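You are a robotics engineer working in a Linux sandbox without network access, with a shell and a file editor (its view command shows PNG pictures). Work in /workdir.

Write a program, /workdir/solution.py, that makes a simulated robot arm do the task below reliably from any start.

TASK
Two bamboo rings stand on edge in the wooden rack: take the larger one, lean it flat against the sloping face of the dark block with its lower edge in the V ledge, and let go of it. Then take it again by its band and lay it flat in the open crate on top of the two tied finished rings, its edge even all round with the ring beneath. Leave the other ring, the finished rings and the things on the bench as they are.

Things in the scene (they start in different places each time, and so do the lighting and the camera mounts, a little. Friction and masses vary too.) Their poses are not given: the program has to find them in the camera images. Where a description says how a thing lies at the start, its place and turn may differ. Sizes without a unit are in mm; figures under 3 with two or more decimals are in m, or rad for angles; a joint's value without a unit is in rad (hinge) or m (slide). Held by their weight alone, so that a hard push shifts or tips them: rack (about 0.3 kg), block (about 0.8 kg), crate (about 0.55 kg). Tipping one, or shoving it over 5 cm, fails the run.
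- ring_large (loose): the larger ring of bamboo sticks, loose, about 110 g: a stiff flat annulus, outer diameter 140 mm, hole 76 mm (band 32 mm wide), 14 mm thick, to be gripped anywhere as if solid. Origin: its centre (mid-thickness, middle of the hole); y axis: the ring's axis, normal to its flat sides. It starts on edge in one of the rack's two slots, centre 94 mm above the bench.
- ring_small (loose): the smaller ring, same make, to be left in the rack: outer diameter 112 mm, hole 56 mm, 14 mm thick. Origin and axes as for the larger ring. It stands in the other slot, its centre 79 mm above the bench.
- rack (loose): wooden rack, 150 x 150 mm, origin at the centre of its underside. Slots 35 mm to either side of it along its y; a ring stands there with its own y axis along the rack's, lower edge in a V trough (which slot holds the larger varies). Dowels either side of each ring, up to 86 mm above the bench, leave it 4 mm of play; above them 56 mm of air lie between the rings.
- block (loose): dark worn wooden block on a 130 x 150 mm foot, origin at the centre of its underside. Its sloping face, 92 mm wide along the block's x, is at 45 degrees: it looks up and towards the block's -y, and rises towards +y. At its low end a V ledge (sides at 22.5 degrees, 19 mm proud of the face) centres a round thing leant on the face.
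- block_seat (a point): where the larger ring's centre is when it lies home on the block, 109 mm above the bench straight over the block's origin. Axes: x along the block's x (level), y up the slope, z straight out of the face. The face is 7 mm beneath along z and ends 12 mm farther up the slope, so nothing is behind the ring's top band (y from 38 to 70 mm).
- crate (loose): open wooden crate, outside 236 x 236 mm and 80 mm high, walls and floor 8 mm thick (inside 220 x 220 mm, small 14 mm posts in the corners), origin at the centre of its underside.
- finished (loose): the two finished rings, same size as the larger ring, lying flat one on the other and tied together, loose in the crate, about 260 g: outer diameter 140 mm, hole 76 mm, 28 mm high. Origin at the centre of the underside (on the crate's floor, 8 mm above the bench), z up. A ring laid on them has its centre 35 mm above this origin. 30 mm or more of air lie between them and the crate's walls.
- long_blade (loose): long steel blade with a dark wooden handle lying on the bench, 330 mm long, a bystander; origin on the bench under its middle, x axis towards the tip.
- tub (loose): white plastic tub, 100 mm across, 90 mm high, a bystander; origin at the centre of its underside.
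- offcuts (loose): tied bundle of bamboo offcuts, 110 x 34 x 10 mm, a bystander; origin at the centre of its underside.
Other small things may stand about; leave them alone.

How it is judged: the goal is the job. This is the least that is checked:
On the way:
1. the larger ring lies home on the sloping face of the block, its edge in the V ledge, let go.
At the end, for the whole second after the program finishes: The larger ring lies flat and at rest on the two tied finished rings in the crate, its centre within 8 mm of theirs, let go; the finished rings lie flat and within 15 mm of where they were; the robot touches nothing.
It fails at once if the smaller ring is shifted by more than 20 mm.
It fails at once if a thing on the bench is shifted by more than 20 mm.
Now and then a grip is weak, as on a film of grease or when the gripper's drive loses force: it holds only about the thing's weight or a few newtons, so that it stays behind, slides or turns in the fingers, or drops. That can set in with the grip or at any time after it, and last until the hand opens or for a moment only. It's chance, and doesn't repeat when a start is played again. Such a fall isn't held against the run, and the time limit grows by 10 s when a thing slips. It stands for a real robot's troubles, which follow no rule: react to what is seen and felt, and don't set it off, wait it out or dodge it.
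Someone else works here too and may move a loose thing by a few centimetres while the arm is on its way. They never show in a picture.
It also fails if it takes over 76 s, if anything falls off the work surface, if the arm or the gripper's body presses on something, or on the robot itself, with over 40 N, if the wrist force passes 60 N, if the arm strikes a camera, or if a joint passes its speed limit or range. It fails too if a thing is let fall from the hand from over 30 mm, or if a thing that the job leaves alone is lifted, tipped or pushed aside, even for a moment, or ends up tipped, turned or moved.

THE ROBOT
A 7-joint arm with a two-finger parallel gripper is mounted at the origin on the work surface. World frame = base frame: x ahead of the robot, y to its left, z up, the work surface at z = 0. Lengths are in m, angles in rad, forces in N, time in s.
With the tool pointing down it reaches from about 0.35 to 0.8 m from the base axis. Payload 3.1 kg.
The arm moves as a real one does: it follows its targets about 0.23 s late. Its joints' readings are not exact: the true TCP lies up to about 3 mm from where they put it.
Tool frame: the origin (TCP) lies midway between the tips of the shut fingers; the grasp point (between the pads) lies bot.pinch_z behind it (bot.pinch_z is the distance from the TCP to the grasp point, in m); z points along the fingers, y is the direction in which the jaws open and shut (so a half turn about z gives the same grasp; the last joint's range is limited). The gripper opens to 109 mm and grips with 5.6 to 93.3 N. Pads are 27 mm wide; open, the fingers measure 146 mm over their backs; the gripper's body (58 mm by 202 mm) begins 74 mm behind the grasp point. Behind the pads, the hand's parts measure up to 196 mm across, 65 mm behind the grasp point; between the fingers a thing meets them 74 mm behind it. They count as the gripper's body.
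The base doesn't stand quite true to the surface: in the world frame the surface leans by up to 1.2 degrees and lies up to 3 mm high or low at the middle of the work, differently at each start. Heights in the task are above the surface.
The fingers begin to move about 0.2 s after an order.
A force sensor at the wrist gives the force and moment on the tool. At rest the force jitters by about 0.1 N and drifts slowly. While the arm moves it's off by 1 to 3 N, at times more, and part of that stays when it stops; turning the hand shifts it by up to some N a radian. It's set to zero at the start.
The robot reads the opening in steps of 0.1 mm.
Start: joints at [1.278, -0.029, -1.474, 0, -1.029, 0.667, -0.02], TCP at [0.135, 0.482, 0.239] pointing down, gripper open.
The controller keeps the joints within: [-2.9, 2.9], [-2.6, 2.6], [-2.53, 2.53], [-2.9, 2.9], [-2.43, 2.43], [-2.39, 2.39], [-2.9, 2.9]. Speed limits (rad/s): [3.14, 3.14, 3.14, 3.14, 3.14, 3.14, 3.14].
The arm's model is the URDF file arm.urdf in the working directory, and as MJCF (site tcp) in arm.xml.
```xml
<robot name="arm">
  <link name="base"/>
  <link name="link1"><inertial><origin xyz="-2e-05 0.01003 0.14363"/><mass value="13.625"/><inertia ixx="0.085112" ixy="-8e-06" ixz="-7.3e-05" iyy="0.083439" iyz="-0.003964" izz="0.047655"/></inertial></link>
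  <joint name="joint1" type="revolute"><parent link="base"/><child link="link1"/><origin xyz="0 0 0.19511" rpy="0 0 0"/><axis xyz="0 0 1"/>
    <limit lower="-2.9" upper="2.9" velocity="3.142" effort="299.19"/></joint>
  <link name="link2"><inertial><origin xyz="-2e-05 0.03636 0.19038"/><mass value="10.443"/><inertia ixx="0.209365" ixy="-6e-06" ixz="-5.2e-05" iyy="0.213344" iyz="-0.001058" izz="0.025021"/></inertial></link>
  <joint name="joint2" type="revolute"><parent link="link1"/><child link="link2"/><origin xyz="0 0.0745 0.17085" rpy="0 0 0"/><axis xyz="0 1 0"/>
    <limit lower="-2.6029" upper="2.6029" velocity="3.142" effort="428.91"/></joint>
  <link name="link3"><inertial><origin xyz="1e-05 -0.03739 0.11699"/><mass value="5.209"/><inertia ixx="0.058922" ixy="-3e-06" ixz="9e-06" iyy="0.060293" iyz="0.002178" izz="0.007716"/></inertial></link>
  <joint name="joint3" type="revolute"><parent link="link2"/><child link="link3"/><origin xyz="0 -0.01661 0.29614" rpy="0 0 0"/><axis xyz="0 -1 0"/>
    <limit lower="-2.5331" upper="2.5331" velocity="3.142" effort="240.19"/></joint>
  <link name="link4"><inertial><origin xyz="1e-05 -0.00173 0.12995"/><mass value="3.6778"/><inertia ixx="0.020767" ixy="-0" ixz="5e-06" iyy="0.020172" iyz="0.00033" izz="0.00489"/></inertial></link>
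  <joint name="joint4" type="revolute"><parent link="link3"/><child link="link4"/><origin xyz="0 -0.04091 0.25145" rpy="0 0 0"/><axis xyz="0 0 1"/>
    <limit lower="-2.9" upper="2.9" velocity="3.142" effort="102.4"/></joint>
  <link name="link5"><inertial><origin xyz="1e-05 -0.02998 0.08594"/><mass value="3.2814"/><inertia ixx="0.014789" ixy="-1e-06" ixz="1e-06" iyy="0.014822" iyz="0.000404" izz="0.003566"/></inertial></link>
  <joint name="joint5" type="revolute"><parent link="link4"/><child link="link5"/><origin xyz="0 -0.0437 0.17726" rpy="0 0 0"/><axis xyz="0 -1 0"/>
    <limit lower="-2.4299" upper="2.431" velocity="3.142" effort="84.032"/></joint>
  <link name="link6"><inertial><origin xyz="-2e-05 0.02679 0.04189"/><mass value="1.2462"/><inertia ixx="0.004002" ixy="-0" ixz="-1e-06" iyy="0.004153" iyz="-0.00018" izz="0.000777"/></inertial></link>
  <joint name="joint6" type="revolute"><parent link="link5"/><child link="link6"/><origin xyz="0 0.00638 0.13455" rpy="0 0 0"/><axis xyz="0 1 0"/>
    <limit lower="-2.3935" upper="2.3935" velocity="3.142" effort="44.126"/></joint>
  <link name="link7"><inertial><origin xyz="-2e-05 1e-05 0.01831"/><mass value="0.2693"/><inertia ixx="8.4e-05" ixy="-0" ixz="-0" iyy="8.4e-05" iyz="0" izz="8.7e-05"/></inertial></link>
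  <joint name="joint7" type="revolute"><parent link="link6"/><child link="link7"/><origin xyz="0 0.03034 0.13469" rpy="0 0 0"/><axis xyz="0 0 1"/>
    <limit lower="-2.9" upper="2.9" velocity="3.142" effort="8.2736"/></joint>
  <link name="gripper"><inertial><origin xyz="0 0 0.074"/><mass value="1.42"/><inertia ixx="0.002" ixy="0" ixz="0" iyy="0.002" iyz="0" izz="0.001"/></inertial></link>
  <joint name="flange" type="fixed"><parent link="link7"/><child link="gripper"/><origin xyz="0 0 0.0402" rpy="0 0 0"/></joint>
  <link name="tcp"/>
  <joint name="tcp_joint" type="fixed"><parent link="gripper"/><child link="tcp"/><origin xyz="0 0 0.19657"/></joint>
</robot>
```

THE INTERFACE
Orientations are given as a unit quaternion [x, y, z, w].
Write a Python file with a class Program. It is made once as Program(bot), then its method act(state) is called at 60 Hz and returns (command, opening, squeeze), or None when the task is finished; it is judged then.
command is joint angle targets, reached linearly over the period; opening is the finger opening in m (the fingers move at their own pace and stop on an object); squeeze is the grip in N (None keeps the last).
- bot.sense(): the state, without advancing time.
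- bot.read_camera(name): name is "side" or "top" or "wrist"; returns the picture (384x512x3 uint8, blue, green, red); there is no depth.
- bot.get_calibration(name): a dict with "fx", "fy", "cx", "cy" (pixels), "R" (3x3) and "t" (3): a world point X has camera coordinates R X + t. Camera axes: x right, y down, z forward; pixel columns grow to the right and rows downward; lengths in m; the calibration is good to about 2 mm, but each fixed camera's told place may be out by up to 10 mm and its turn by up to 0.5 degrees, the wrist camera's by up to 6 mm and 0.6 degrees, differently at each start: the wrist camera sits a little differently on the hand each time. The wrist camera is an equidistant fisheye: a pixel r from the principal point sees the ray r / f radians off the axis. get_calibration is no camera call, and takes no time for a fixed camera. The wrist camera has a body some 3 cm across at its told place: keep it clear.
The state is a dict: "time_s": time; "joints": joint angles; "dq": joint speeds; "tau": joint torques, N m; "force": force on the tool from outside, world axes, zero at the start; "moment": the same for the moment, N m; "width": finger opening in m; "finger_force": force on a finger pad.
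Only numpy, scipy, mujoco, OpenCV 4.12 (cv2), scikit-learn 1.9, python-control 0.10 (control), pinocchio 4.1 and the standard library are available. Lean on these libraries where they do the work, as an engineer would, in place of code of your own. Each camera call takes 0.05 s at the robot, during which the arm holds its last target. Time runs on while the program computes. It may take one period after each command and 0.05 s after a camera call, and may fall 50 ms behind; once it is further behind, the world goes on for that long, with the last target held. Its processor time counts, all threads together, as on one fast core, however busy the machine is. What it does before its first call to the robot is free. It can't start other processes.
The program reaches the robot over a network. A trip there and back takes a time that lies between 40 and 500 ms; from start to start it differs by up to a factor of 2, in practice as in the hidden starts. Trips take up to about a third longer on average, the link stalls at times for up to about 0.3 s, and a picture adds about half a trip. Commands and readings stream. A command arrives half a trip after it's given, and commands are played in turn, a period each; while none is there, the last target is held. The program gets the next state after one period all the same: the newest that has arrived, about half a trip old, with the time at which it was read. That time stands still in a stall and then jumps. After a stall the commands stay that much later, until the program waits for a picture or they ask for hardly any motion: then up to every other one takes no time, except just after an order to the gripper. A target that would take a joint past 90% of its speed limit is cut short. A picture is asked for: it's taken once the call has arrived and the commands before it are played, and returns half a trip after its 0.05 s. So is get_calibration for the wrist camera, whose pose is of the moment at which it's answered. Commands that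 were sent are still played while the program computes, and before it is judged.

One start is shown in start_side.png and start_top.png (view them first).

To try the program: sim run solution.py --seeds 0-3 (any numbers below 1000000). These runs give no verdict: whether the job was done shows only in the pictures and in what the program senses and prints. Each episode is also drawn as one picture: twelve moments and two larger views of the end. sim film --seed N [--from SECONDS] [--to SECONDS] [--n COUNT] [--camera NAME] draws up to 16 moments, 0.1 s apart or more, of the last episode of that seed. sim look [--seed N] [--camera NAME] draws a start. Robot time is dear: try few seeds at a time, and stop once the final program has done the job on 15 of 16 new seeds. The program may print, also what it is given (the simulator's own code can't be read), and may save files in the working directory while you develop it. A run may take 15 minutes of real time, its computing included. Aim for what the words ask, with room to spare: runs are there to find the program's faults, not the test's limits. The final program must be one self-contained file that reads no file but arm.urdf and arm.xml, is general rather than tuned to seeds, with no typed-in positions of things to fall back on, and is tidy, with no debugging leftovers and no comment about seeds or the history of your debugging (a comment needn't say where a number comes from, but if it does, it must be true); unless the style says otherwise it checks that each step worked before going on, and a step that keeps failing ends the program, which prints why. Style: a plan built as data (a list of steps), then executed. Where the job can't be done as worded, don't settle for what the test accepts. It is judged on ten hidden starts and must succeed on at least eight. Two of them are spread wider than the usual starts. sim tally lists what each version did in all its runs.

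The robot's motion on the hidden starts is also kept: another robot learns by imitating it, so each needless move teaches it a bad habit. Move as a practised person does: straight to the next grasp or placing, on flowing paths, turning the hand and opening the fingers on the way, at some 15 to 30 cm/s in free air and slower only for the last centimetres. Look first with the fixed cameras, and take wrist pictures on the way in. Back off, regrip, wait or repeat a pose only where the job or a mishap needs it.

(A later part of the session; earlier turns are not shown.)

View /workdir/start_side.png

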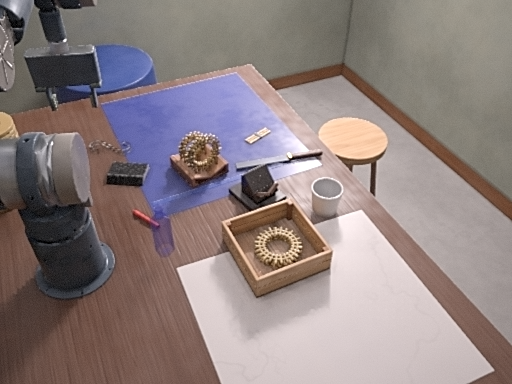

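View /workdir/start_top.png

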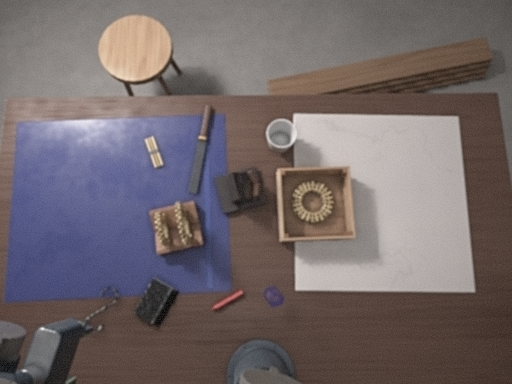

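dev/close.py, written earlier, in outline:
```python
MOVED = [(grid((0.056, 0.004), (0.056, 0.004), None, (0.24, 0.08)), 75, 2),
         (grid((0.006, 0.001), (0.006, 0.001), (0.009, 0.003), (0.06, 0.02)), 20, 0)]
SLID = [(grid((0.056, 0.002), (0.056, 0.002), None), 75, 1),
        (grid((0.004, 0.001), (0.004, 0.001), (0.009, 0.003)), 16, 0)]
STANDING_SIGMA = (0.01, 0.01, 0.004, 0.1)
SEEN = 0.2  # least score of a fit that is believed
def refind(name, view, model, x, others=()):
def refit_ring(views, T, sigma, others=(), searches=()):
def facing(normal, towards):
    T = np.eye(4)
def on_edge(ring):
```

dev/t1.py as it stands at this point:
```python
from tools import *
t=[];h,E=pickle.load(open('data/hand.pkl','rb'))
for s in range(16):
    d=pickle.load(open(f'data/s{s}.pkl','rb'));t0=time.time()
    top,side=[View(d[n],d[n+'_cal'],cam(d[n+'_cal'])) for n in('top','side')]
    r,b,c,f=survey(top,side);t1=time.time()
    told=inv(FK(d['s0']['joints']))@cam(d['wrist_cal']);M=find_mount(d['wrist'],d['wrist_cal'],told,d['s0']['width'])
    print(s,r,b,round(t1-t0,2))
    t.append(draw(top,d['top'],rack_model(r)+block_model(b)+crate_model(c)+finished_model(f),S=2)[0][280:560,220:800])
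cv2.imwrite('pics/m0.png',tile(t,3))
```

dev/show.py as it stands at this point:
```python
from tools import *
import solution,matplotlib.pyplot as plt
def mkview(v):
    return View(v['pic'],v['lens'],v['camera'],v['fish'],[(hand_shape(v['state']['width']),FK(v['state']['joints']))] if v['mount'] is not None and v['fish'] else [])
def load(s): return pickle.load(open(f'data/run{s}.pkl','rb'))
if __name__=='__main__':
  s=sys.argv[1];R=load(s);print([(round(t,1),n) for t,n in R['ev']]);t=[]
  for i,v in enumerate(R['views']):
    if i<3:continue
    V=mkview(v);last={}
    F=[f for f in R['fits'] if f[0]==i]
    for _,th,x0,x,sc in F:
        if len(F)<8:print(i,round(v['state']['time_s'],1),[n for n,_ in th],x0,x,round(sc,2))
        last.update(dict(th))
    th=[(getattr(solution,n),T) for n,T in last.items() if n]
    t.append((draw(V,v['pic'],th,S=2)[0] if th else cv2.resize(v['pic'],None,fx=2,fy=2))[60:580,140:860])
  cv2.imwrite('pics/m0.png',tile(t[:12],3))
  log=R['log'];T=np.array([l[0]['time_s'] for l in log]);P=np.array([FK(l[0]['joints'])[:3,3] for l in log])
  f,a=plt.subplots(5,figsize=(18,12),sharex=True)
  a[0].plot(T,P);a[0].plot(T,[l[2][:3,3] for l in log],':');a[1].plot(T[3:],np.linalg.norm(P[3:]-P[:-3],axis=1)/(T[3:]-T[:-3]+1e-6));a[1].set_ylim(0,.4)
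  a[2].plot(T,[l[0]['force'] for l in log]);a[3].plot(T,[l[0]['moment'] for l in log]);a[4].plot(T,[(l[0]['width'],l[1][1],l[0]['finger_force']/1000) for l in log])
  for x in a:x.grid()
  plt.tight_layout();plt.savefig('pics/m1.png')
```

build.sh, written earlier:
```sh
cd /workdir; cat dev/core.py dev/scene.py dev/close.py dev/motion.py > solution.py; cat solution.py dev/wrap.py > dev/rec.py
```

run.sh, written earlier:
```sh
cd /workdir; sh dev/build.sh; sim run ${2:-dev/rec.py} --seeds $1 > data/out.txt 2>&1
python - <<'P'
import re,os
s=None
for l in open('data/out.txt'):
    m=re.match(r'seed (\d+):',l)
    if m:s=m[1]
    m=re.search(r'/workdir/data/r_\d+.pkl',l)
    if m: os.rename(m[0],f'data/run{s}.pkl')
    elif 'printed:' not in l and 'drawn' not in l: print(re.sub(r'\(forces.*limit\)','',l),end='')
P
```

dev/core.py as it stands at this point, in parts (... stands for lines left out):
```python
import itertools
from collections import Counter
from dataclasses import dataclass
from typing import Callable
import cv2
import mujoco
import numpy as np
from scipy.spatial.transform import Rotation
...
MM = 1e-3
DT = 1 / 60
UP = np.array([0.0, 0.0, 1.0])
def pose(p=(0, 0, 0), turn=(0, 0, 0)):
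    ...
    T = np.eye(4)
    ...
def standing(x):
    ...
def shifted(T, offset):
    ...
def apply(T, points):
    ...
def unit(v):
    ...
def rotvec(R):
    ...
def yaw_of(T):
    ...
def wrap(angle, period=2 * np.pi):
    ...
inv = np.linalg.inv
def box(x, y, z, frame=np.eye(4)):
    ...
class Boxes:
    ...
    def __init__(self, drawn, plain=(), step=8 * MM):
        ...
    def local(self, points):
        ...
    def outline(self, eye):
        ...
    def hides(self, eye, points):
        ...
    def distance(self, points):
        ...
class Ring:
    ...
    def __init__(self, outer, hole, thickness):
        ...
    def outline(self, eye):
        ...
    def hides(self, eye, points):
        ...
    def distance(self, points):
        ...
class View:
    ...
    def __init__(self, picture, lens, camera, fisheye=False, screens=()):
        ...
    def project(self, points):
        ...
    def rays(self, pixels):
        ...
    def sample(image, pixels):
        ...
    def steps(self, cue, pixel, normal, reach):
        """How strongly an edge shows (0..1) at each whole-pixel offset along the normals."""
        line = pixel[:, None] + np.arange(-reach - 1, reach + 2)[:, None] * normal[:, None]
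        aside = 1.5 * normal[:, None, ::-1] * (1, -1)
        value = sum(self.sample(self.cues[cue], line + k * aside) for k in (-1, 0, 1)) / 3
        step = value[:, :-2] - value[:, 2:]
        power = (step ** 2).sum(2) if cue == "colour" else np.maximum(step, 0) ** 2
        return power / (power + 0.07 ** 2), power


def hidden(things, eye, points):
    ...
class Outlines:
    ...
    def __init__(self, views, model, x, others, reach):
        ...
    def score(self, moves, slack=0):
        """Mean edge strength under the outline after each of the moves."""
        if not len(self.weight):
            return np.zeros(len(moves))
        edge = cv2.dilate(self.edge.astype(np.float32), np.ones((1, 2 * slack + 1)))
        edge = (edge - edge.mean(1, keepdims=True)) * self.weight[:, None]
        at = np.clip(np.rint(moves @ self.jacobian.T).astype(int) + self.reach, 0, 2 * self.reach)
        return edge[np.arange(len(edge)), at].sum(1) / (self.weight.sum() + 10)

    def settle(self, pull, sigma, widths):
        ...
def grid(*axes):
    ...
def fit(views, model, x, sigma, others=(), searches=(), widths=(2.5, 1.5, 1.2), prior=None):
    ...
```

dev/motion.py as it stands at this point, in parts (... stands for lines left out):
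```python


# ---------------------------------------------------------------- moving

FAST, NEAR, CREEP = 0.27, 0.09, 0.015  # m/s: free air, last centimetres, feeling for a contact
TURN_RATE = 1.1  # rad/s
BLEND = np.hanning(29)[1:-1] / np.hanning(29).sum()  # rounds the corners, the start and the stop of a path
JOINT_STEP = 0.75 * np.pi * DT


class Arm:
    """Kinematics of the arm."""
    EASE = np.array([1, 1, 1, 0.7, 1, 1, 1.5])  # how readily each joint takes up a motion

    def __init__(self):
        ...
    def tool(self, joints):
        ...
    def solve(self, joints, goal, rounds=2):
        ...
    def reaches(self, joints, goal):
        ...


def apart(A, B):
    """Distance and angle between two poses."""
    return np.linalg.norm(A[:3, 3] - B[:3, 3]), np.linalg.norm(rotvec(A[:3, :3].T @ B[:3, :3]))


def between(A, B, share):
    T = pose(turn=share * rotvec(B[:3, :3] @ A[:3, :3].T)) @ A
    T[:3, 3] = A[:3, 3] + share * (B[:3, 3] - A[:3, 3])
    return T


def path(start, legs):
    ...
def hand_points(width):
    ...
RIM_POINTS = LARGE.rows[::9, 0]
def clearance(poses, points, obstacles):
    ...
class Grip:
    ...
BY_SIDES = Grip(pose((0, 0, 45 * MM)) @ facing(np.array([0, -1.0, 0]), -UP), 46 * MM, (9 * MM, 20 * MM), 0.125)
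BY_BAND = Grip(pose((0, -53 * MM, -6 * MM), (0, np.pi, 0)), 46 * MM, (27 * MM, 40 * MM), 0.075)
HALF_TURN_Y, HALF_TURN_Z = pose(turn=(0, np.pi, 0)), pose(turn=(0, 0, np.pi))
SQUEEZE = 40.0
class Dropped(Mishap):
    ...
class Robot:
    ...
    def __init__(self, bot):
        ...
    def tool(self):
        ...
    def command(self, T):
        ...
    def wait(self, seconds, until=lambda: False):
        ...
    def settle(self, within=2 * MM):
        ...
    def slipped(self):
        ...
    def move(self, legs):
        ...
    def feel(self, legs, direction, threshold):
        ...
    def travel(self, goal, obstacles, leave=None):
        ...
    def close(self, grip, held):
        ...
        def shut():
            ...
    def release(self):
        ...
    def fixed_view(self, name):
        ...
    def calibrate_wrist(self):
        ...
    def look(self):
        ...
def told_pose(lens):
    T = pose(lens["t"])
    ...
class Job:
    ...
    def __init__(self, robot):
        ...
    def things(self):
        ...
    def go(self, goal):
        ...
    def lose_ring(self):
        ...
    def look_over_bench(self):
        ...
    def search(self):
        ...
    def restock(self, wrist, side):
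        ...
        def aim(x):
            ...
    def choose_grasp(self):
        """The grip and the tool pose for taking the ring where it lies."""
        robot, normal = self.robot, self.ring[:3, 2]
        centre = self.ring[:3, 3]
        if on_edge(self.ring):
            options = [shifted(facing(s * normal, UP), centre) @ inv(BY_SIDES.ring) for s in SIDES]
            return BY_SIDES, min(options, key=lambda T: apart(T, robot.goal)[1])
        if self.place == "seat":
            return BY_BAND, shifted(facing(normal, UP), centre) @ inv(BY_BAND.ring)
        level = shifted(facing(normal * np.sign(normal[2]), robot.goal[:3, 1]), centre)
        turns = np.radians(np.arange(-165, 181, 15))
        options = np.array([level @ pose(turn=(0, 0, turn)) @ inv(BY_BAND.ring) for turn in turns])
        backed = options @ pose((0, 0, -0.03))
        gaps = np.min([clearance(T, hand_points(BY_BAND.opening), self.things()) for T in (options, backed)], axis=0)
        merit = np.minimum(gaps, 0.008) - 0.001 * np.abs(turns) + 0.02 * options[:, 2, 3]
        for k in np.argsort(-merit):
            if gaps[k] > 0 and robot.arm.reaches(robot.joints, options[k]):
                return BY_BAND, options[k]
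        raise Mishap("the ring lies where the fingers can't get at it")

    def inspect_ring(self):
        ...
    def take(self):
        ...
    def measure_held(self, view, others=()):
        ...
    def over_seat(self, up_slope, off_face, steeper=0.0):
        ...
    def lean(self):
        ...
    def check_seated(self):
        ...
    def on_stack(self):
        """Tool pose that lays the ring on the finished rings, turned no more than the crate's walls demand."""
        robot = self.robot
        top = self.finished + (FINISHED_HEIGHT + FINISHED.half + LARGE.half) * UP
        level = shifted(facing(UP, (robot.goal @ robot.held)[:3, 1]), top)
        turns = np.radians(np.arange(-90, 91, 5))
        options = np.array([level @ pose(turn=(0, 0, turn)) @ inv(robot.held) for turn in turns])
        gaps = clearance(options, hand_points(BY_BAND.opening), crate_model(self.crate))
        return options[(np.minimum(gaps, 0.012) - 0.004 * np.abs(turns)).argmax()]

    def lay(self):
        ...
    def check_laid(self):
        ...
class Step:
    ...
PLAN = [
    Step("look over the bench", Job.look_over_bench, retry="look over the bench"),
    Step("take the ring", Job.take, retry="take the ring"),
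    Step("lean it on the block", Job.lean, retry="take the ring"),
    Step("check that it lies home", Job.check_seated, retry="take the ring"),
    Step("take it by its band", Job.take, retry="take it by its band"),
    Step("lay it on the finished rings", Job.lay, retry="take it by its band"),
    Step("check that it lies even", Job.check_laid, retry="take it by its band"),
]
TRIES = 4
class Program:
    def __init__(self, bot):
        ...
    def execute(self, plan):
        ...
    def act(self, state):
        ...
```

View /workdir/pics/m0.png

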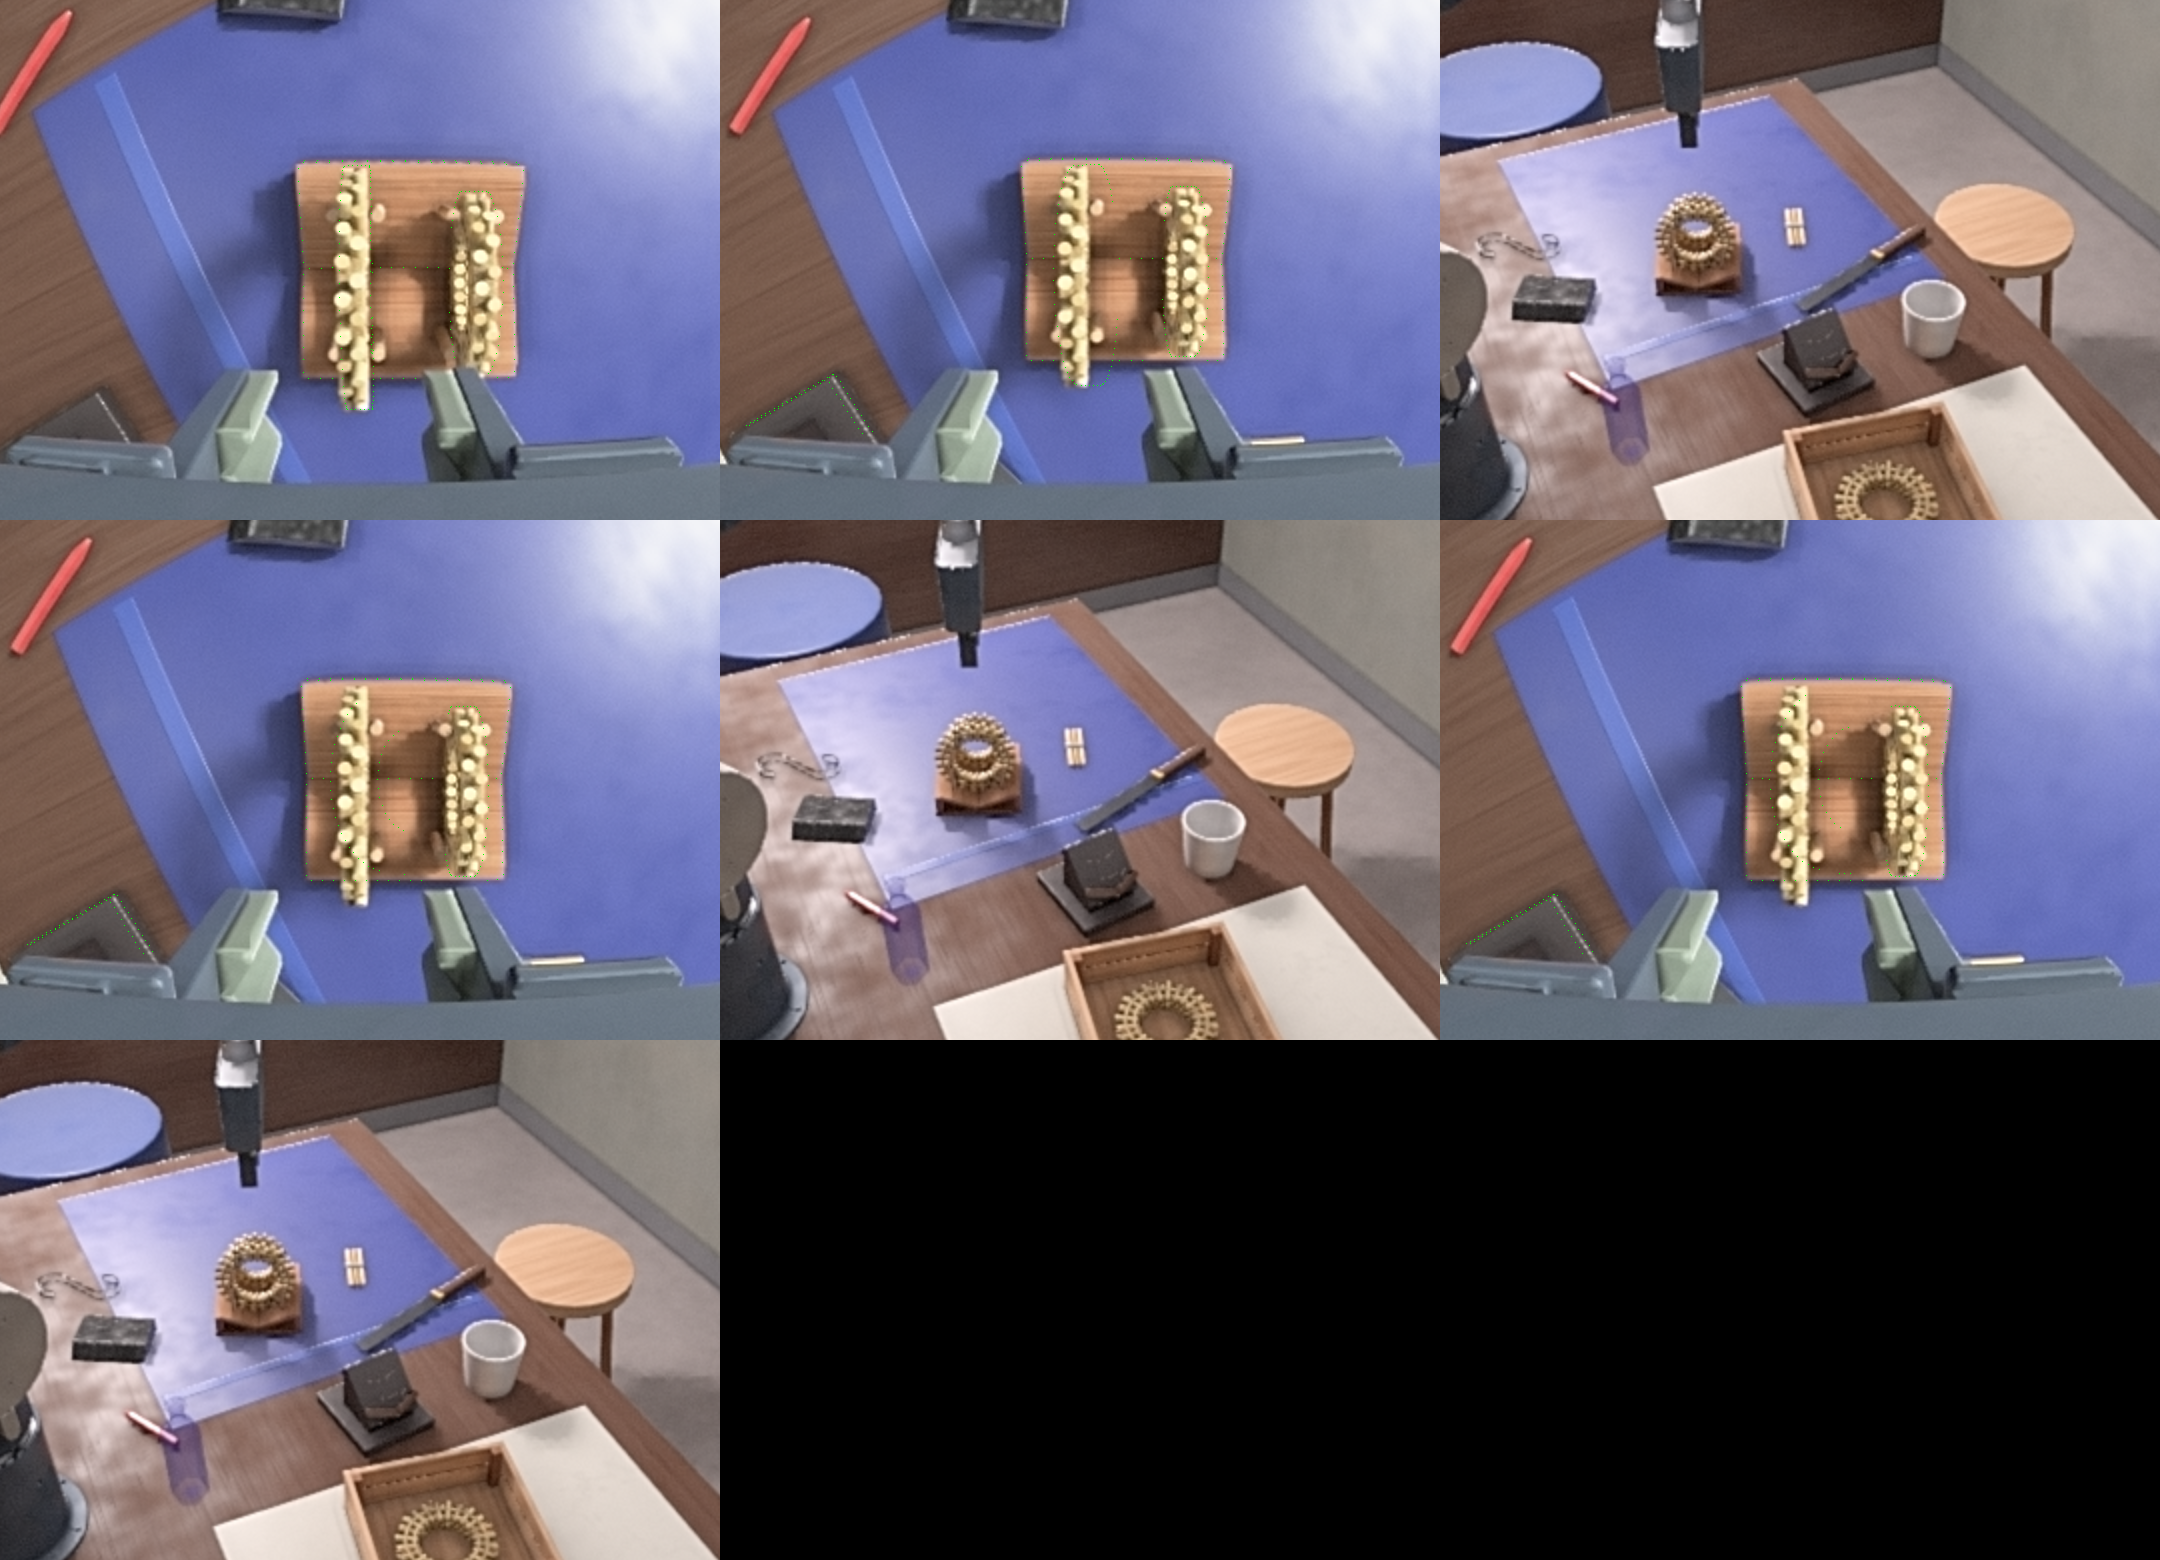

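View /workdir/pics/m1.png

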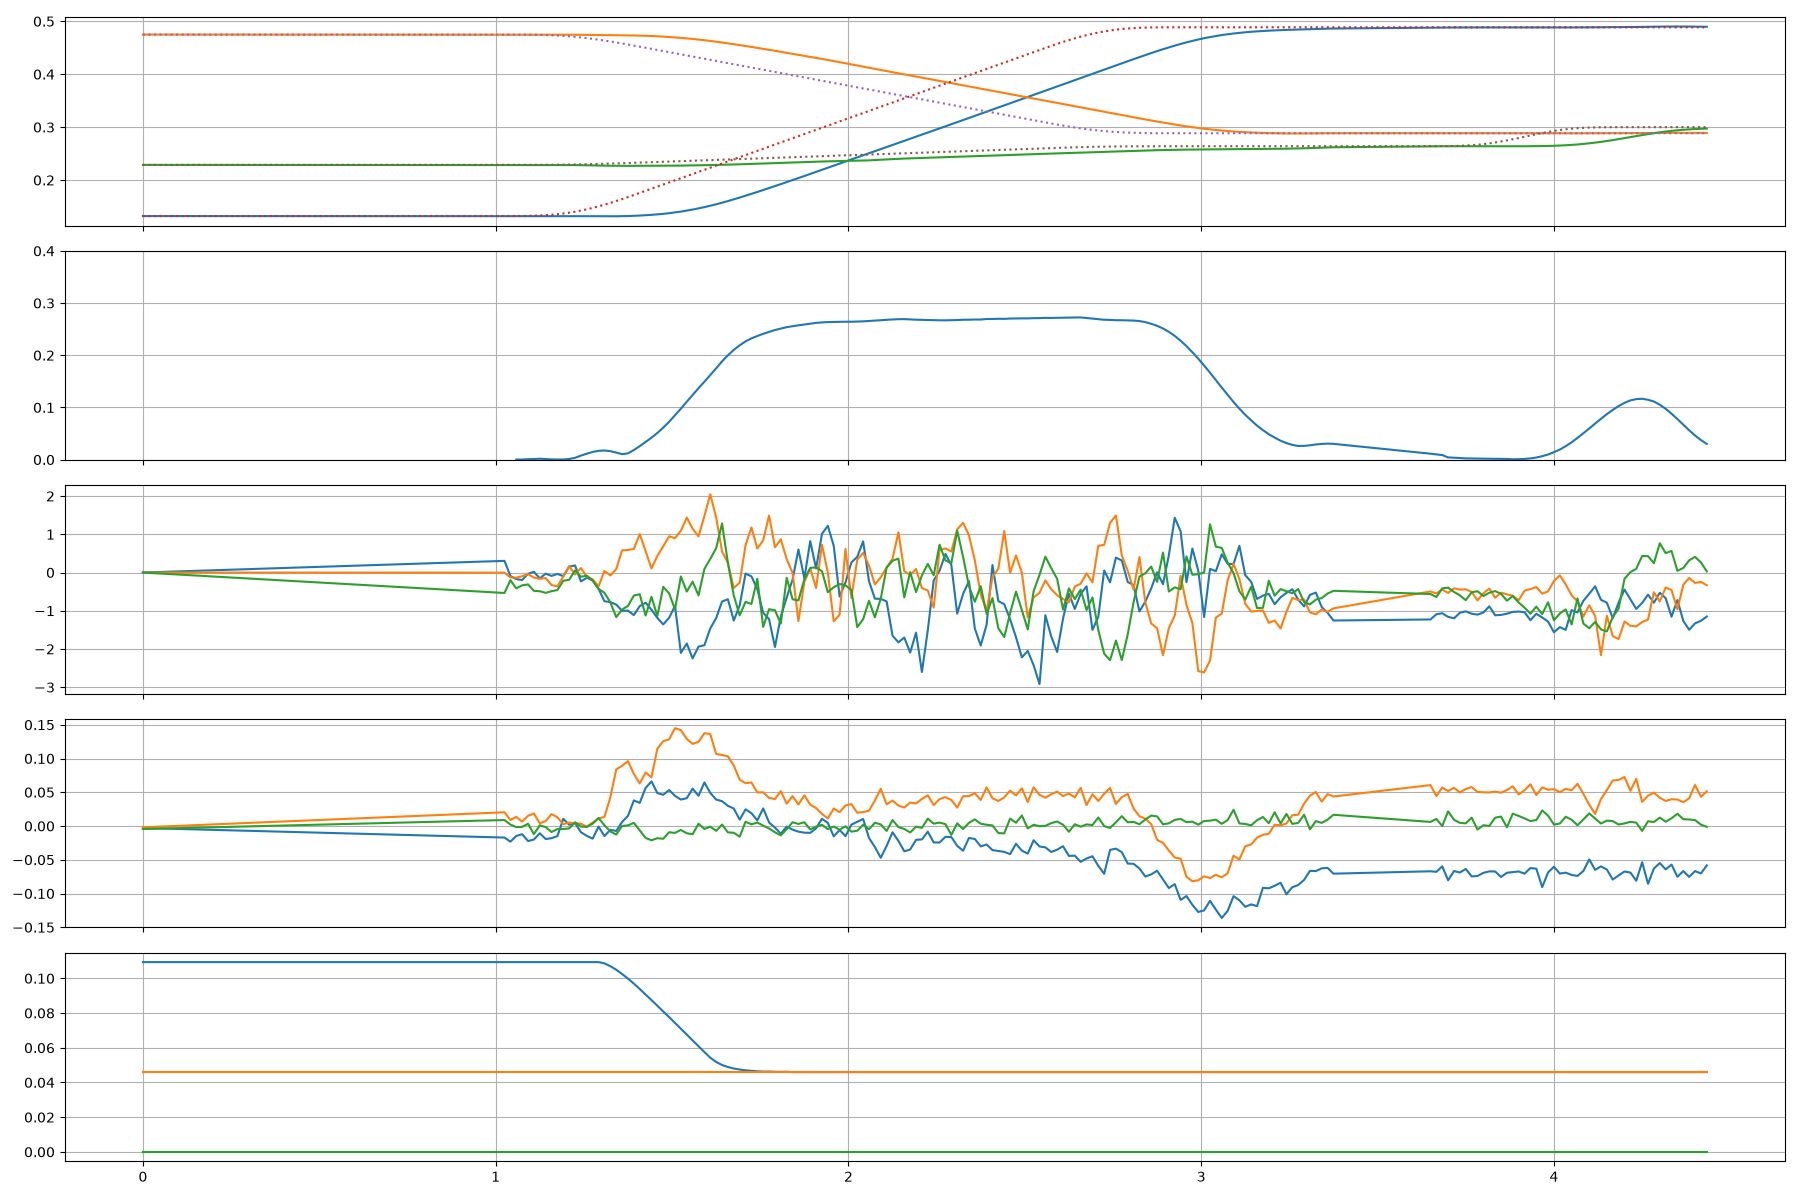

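```bash
cd /workdir; python - <<'E'
s=open('dev/core.py').read()
a=s.index("        line = pixel[:, None]");b=s.index("        return power /")
s=s[:a]+'''        depth = 3 if cue == "bamboo" and self.fisheye else 1  # seen from close by, a ring's edge is ragged
        line = pixel[:, None] + np.arange(-reach - depth, reach + depth + 1)[:, None] * normal[:, None]
        aside = 1.5 * depth * normal[:, None, ::-1] * (1, -1)
        value = sum(self.sample(self.cues[cue], line + k * aside) for k in (-1, 0, 1)) / 3
        count = 2 * reach + 1
        step = sum(value[:, depth - k:][:, :count] - value[:, depth + k:][:, :count] for k in range(1, depth + 1)) / depth
        power = (step ** 2).sum(2) if cue == "colour" else np.maximum(step, 0) ** 2
'''+s[b:]
s=s.replace('''        edge = (edge - edge.mean(1, keepdims=True)) * self.weight[:, None]''','''        edge = (edge - 0.5 * edge.mean(1, keepdims=True)) * self.weight[:, None]''')
open('dev/core.py','w').write(s)
s=open('dev/motion.py').read()
s=s.replace("key=lambda T: apart(T, robot.goal)[1])","key=twist)")
s=s.replace("def between(",'''def twist(T):
    """How far the hand is turned from the middle of its last joint's range, where the camera faces outward."""
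    return abs(wrap(yaw_of(T) + np.pi - np.arctan2(T[1, 3], T[0, 3])))


def between(''')
s=s.replace("if gaps[k] > 0 and robot","if gaps[k] > 0 and twist(options[k]) < MOST_TWIST and robot")
s=s.replace("JOINT_STEP =","MOST_TWIST = 2.3\nJOINT_STEP =")
s=s.replace("        return options[(np.minimum(gaps, 0.012) - 0.004 * np.abs(turns)).argmax()]","""        merit = np.minimum(gaps, 0.012) - 0.004 * np.abs(turns) - [twist(T) > MOST_TWIST for T in options]
        return options[merit.argmax()]""")
open('dev/motion.py','w').write(s)
E
sh dev/build.sh; python dev/t1.py | cut -c1-100; sh dev/run.sh 0; python dev/show.py 0
```

View /workdir/pics/m0.png

View /workdir/pics/m1.png

```text
0 [ 0.5016  0.321  -0.     -0.3792] [ 0.5644 -0.0123 -0.      0.1033] 0.46
1 [0.5924 0.3719 0.0001 3.212 ] [ 0.5999  0.0293 -0.0001 -0.1345] 0.46
2 [0.5909 0.292  0.0001 3.1072] [ 0.5173  0.1022 -0.0001 -0.0459] 0.49
3 [0.4096 0.373  0.0001 3.4882] [ 0.5831  0.1127 -0.0002  0.103 ] 0.48
4 [ 0.4826  0.3592 -0.      0.0765] [ 0.6016  0.0154 -0.0001  0.1908] 0.46
5 [0.5896 0.3153 0.0001 3.2217] [ 0.4291 -0.0095 -0.0003  0.1888] 0.48
6 [0.4693 0.3953 0.0001 2.8973] [ 0.4557 -0.0509 -0.0001  0.1269] 0.5
7 [0.4406 0.2756 0.     0.1333] [ 0.553  -0.0732 -0.0002 -0.0004] 0.49
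8 [ 0.3951  0.4427 -0.      0.5962] [ 0.4971  0.0224 -0.0001  0.1294] 0.5
9 [0.4707 0.2416 0.0001 0.0369] [ 0.5049  0.0375 -0.0002  0.208 ] 0.53
10 [0.5935 0.3801 0.     0.1123] [ 0.4883  0.0673 -0.0001  0.1492] 0.54
11 [ 0.4606  0.4074 -0.0001  0.0157] [ 0.4789 -0.0708 -0.0002 -0.1855] 0.52
12 [ 0.4068  0.3647 -0.     -0.1275] [ 0.4758 -0.0569 -0.0001 -0.0296] 0.5
13 [0.5932 0.3275 0.0001 3.1844] [ 0.5471 -0.0756 -0.0002  0.1481] 0.53
14 [0.4643 0.2358 0.0001 3.5541] [ 0.5534  0.0273 -0.0003 -0.0536] 0.48
15 [ 0.4932  0.3264 -0.     -0.3111] [ 0.6456 -0.0655 -0.0001 -0.2514] 0.46
seed 0: ran (24.91 s, 0.69 s of it while the program computed)
  peaks : {'wrist_N': 12.95, 'joint_speed': 0.34}
    6.1 s, lean it on the block: the ring slipped from the fingers.
    Done: the ring lies 1.6 mm from the centre of the finished rings.
1 run
[(0.0, 'look over the bench'), (0.4, 'take the ring'), (5.2, 'lean it on the block'), (6.1, 'take the ring'), (8.7, 'lean it on the block'), (13.4, 'check that it lies home'), (16.0, 'take it by its band'), (17.5, 'lay it on the finished rings'), (22.2, 'check that it lies even')]
3 3.5 ['RACK', 'LARGE', 'SMALL'] [ 0.5016  0.321  -0.     -0.3792] [ 0.4955  0.322   0.009  -0.373 ] 0.49
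3 3.5 ['LARGE'] [0. 0. 0. 0. 0.] [ 0.0007 -0.0002  0.0009 -0.0107  0.0146] 0.38
4 6.9 ['RACK', 'LARGE', 'SMALL'] [ 0.4955  0.322   0.009  -0.373 ] [ 0.4937  0.3233  0.0106 -0.3723] 0.49
4 6.9 ['LARGE'] [0. 0. 0. 0. 0.] [ 0.0011 -0.0002  0.0007  0.0062  0.022 ] 0.39
5 11.3 ['LARGE'] [0. 0. 0. 0. 0.] [-0.0027 -0.0001  0.0002  0.0015 -0.0011] 0.33
5 11.3 ['BLOCK'] [ 0.5644 -0.0123 -0.      0.1033] [ 0.5645 -0.0097  0.0056  0.1025] 0.47
6 16.0 ['BLOCK', 'LARGE'] [ 0.5645 -0.0097  0.0056  0.1025] [ 0.5635 -0.0146 -0.0029  0.1   ] 0.44
6 16.0 ['LARGE'] [0. 0. 0. 0. 0.] [-0.0002  0.0007 -0.0013 -0.0041 -0.0072] 0.39
6 16.0 ['BLOCK'] [ 0.5635 -0.0146 -0.0029  0.1   ] [ 0.5635 -0.0148 -0.0042  0.0979] 0.49
7 19.7 ['CRATE'] [ 0.5388 -0.3101 -0.0001 -1.752 ] [ 0.5357 -0.3073  0.0026 -1.759 ] 0.39
7 19.7 ['LARGE'] [0. 0. 0. 0. 0.] [ 0.0024  0.0002 -0.0041 -0.004  -0.0987] 0.21
7 19.7 ['FINISHED'] [ 0.5319 -0.3037  0.0026] [ 0.5335 -0.3058  0.0017] 0.28
8 23.5 ['LARGE'] [0. 0. 0. 0. 0.] [ 0.0006  0.0014  0.      0.013  -0.0114] 0.32
```

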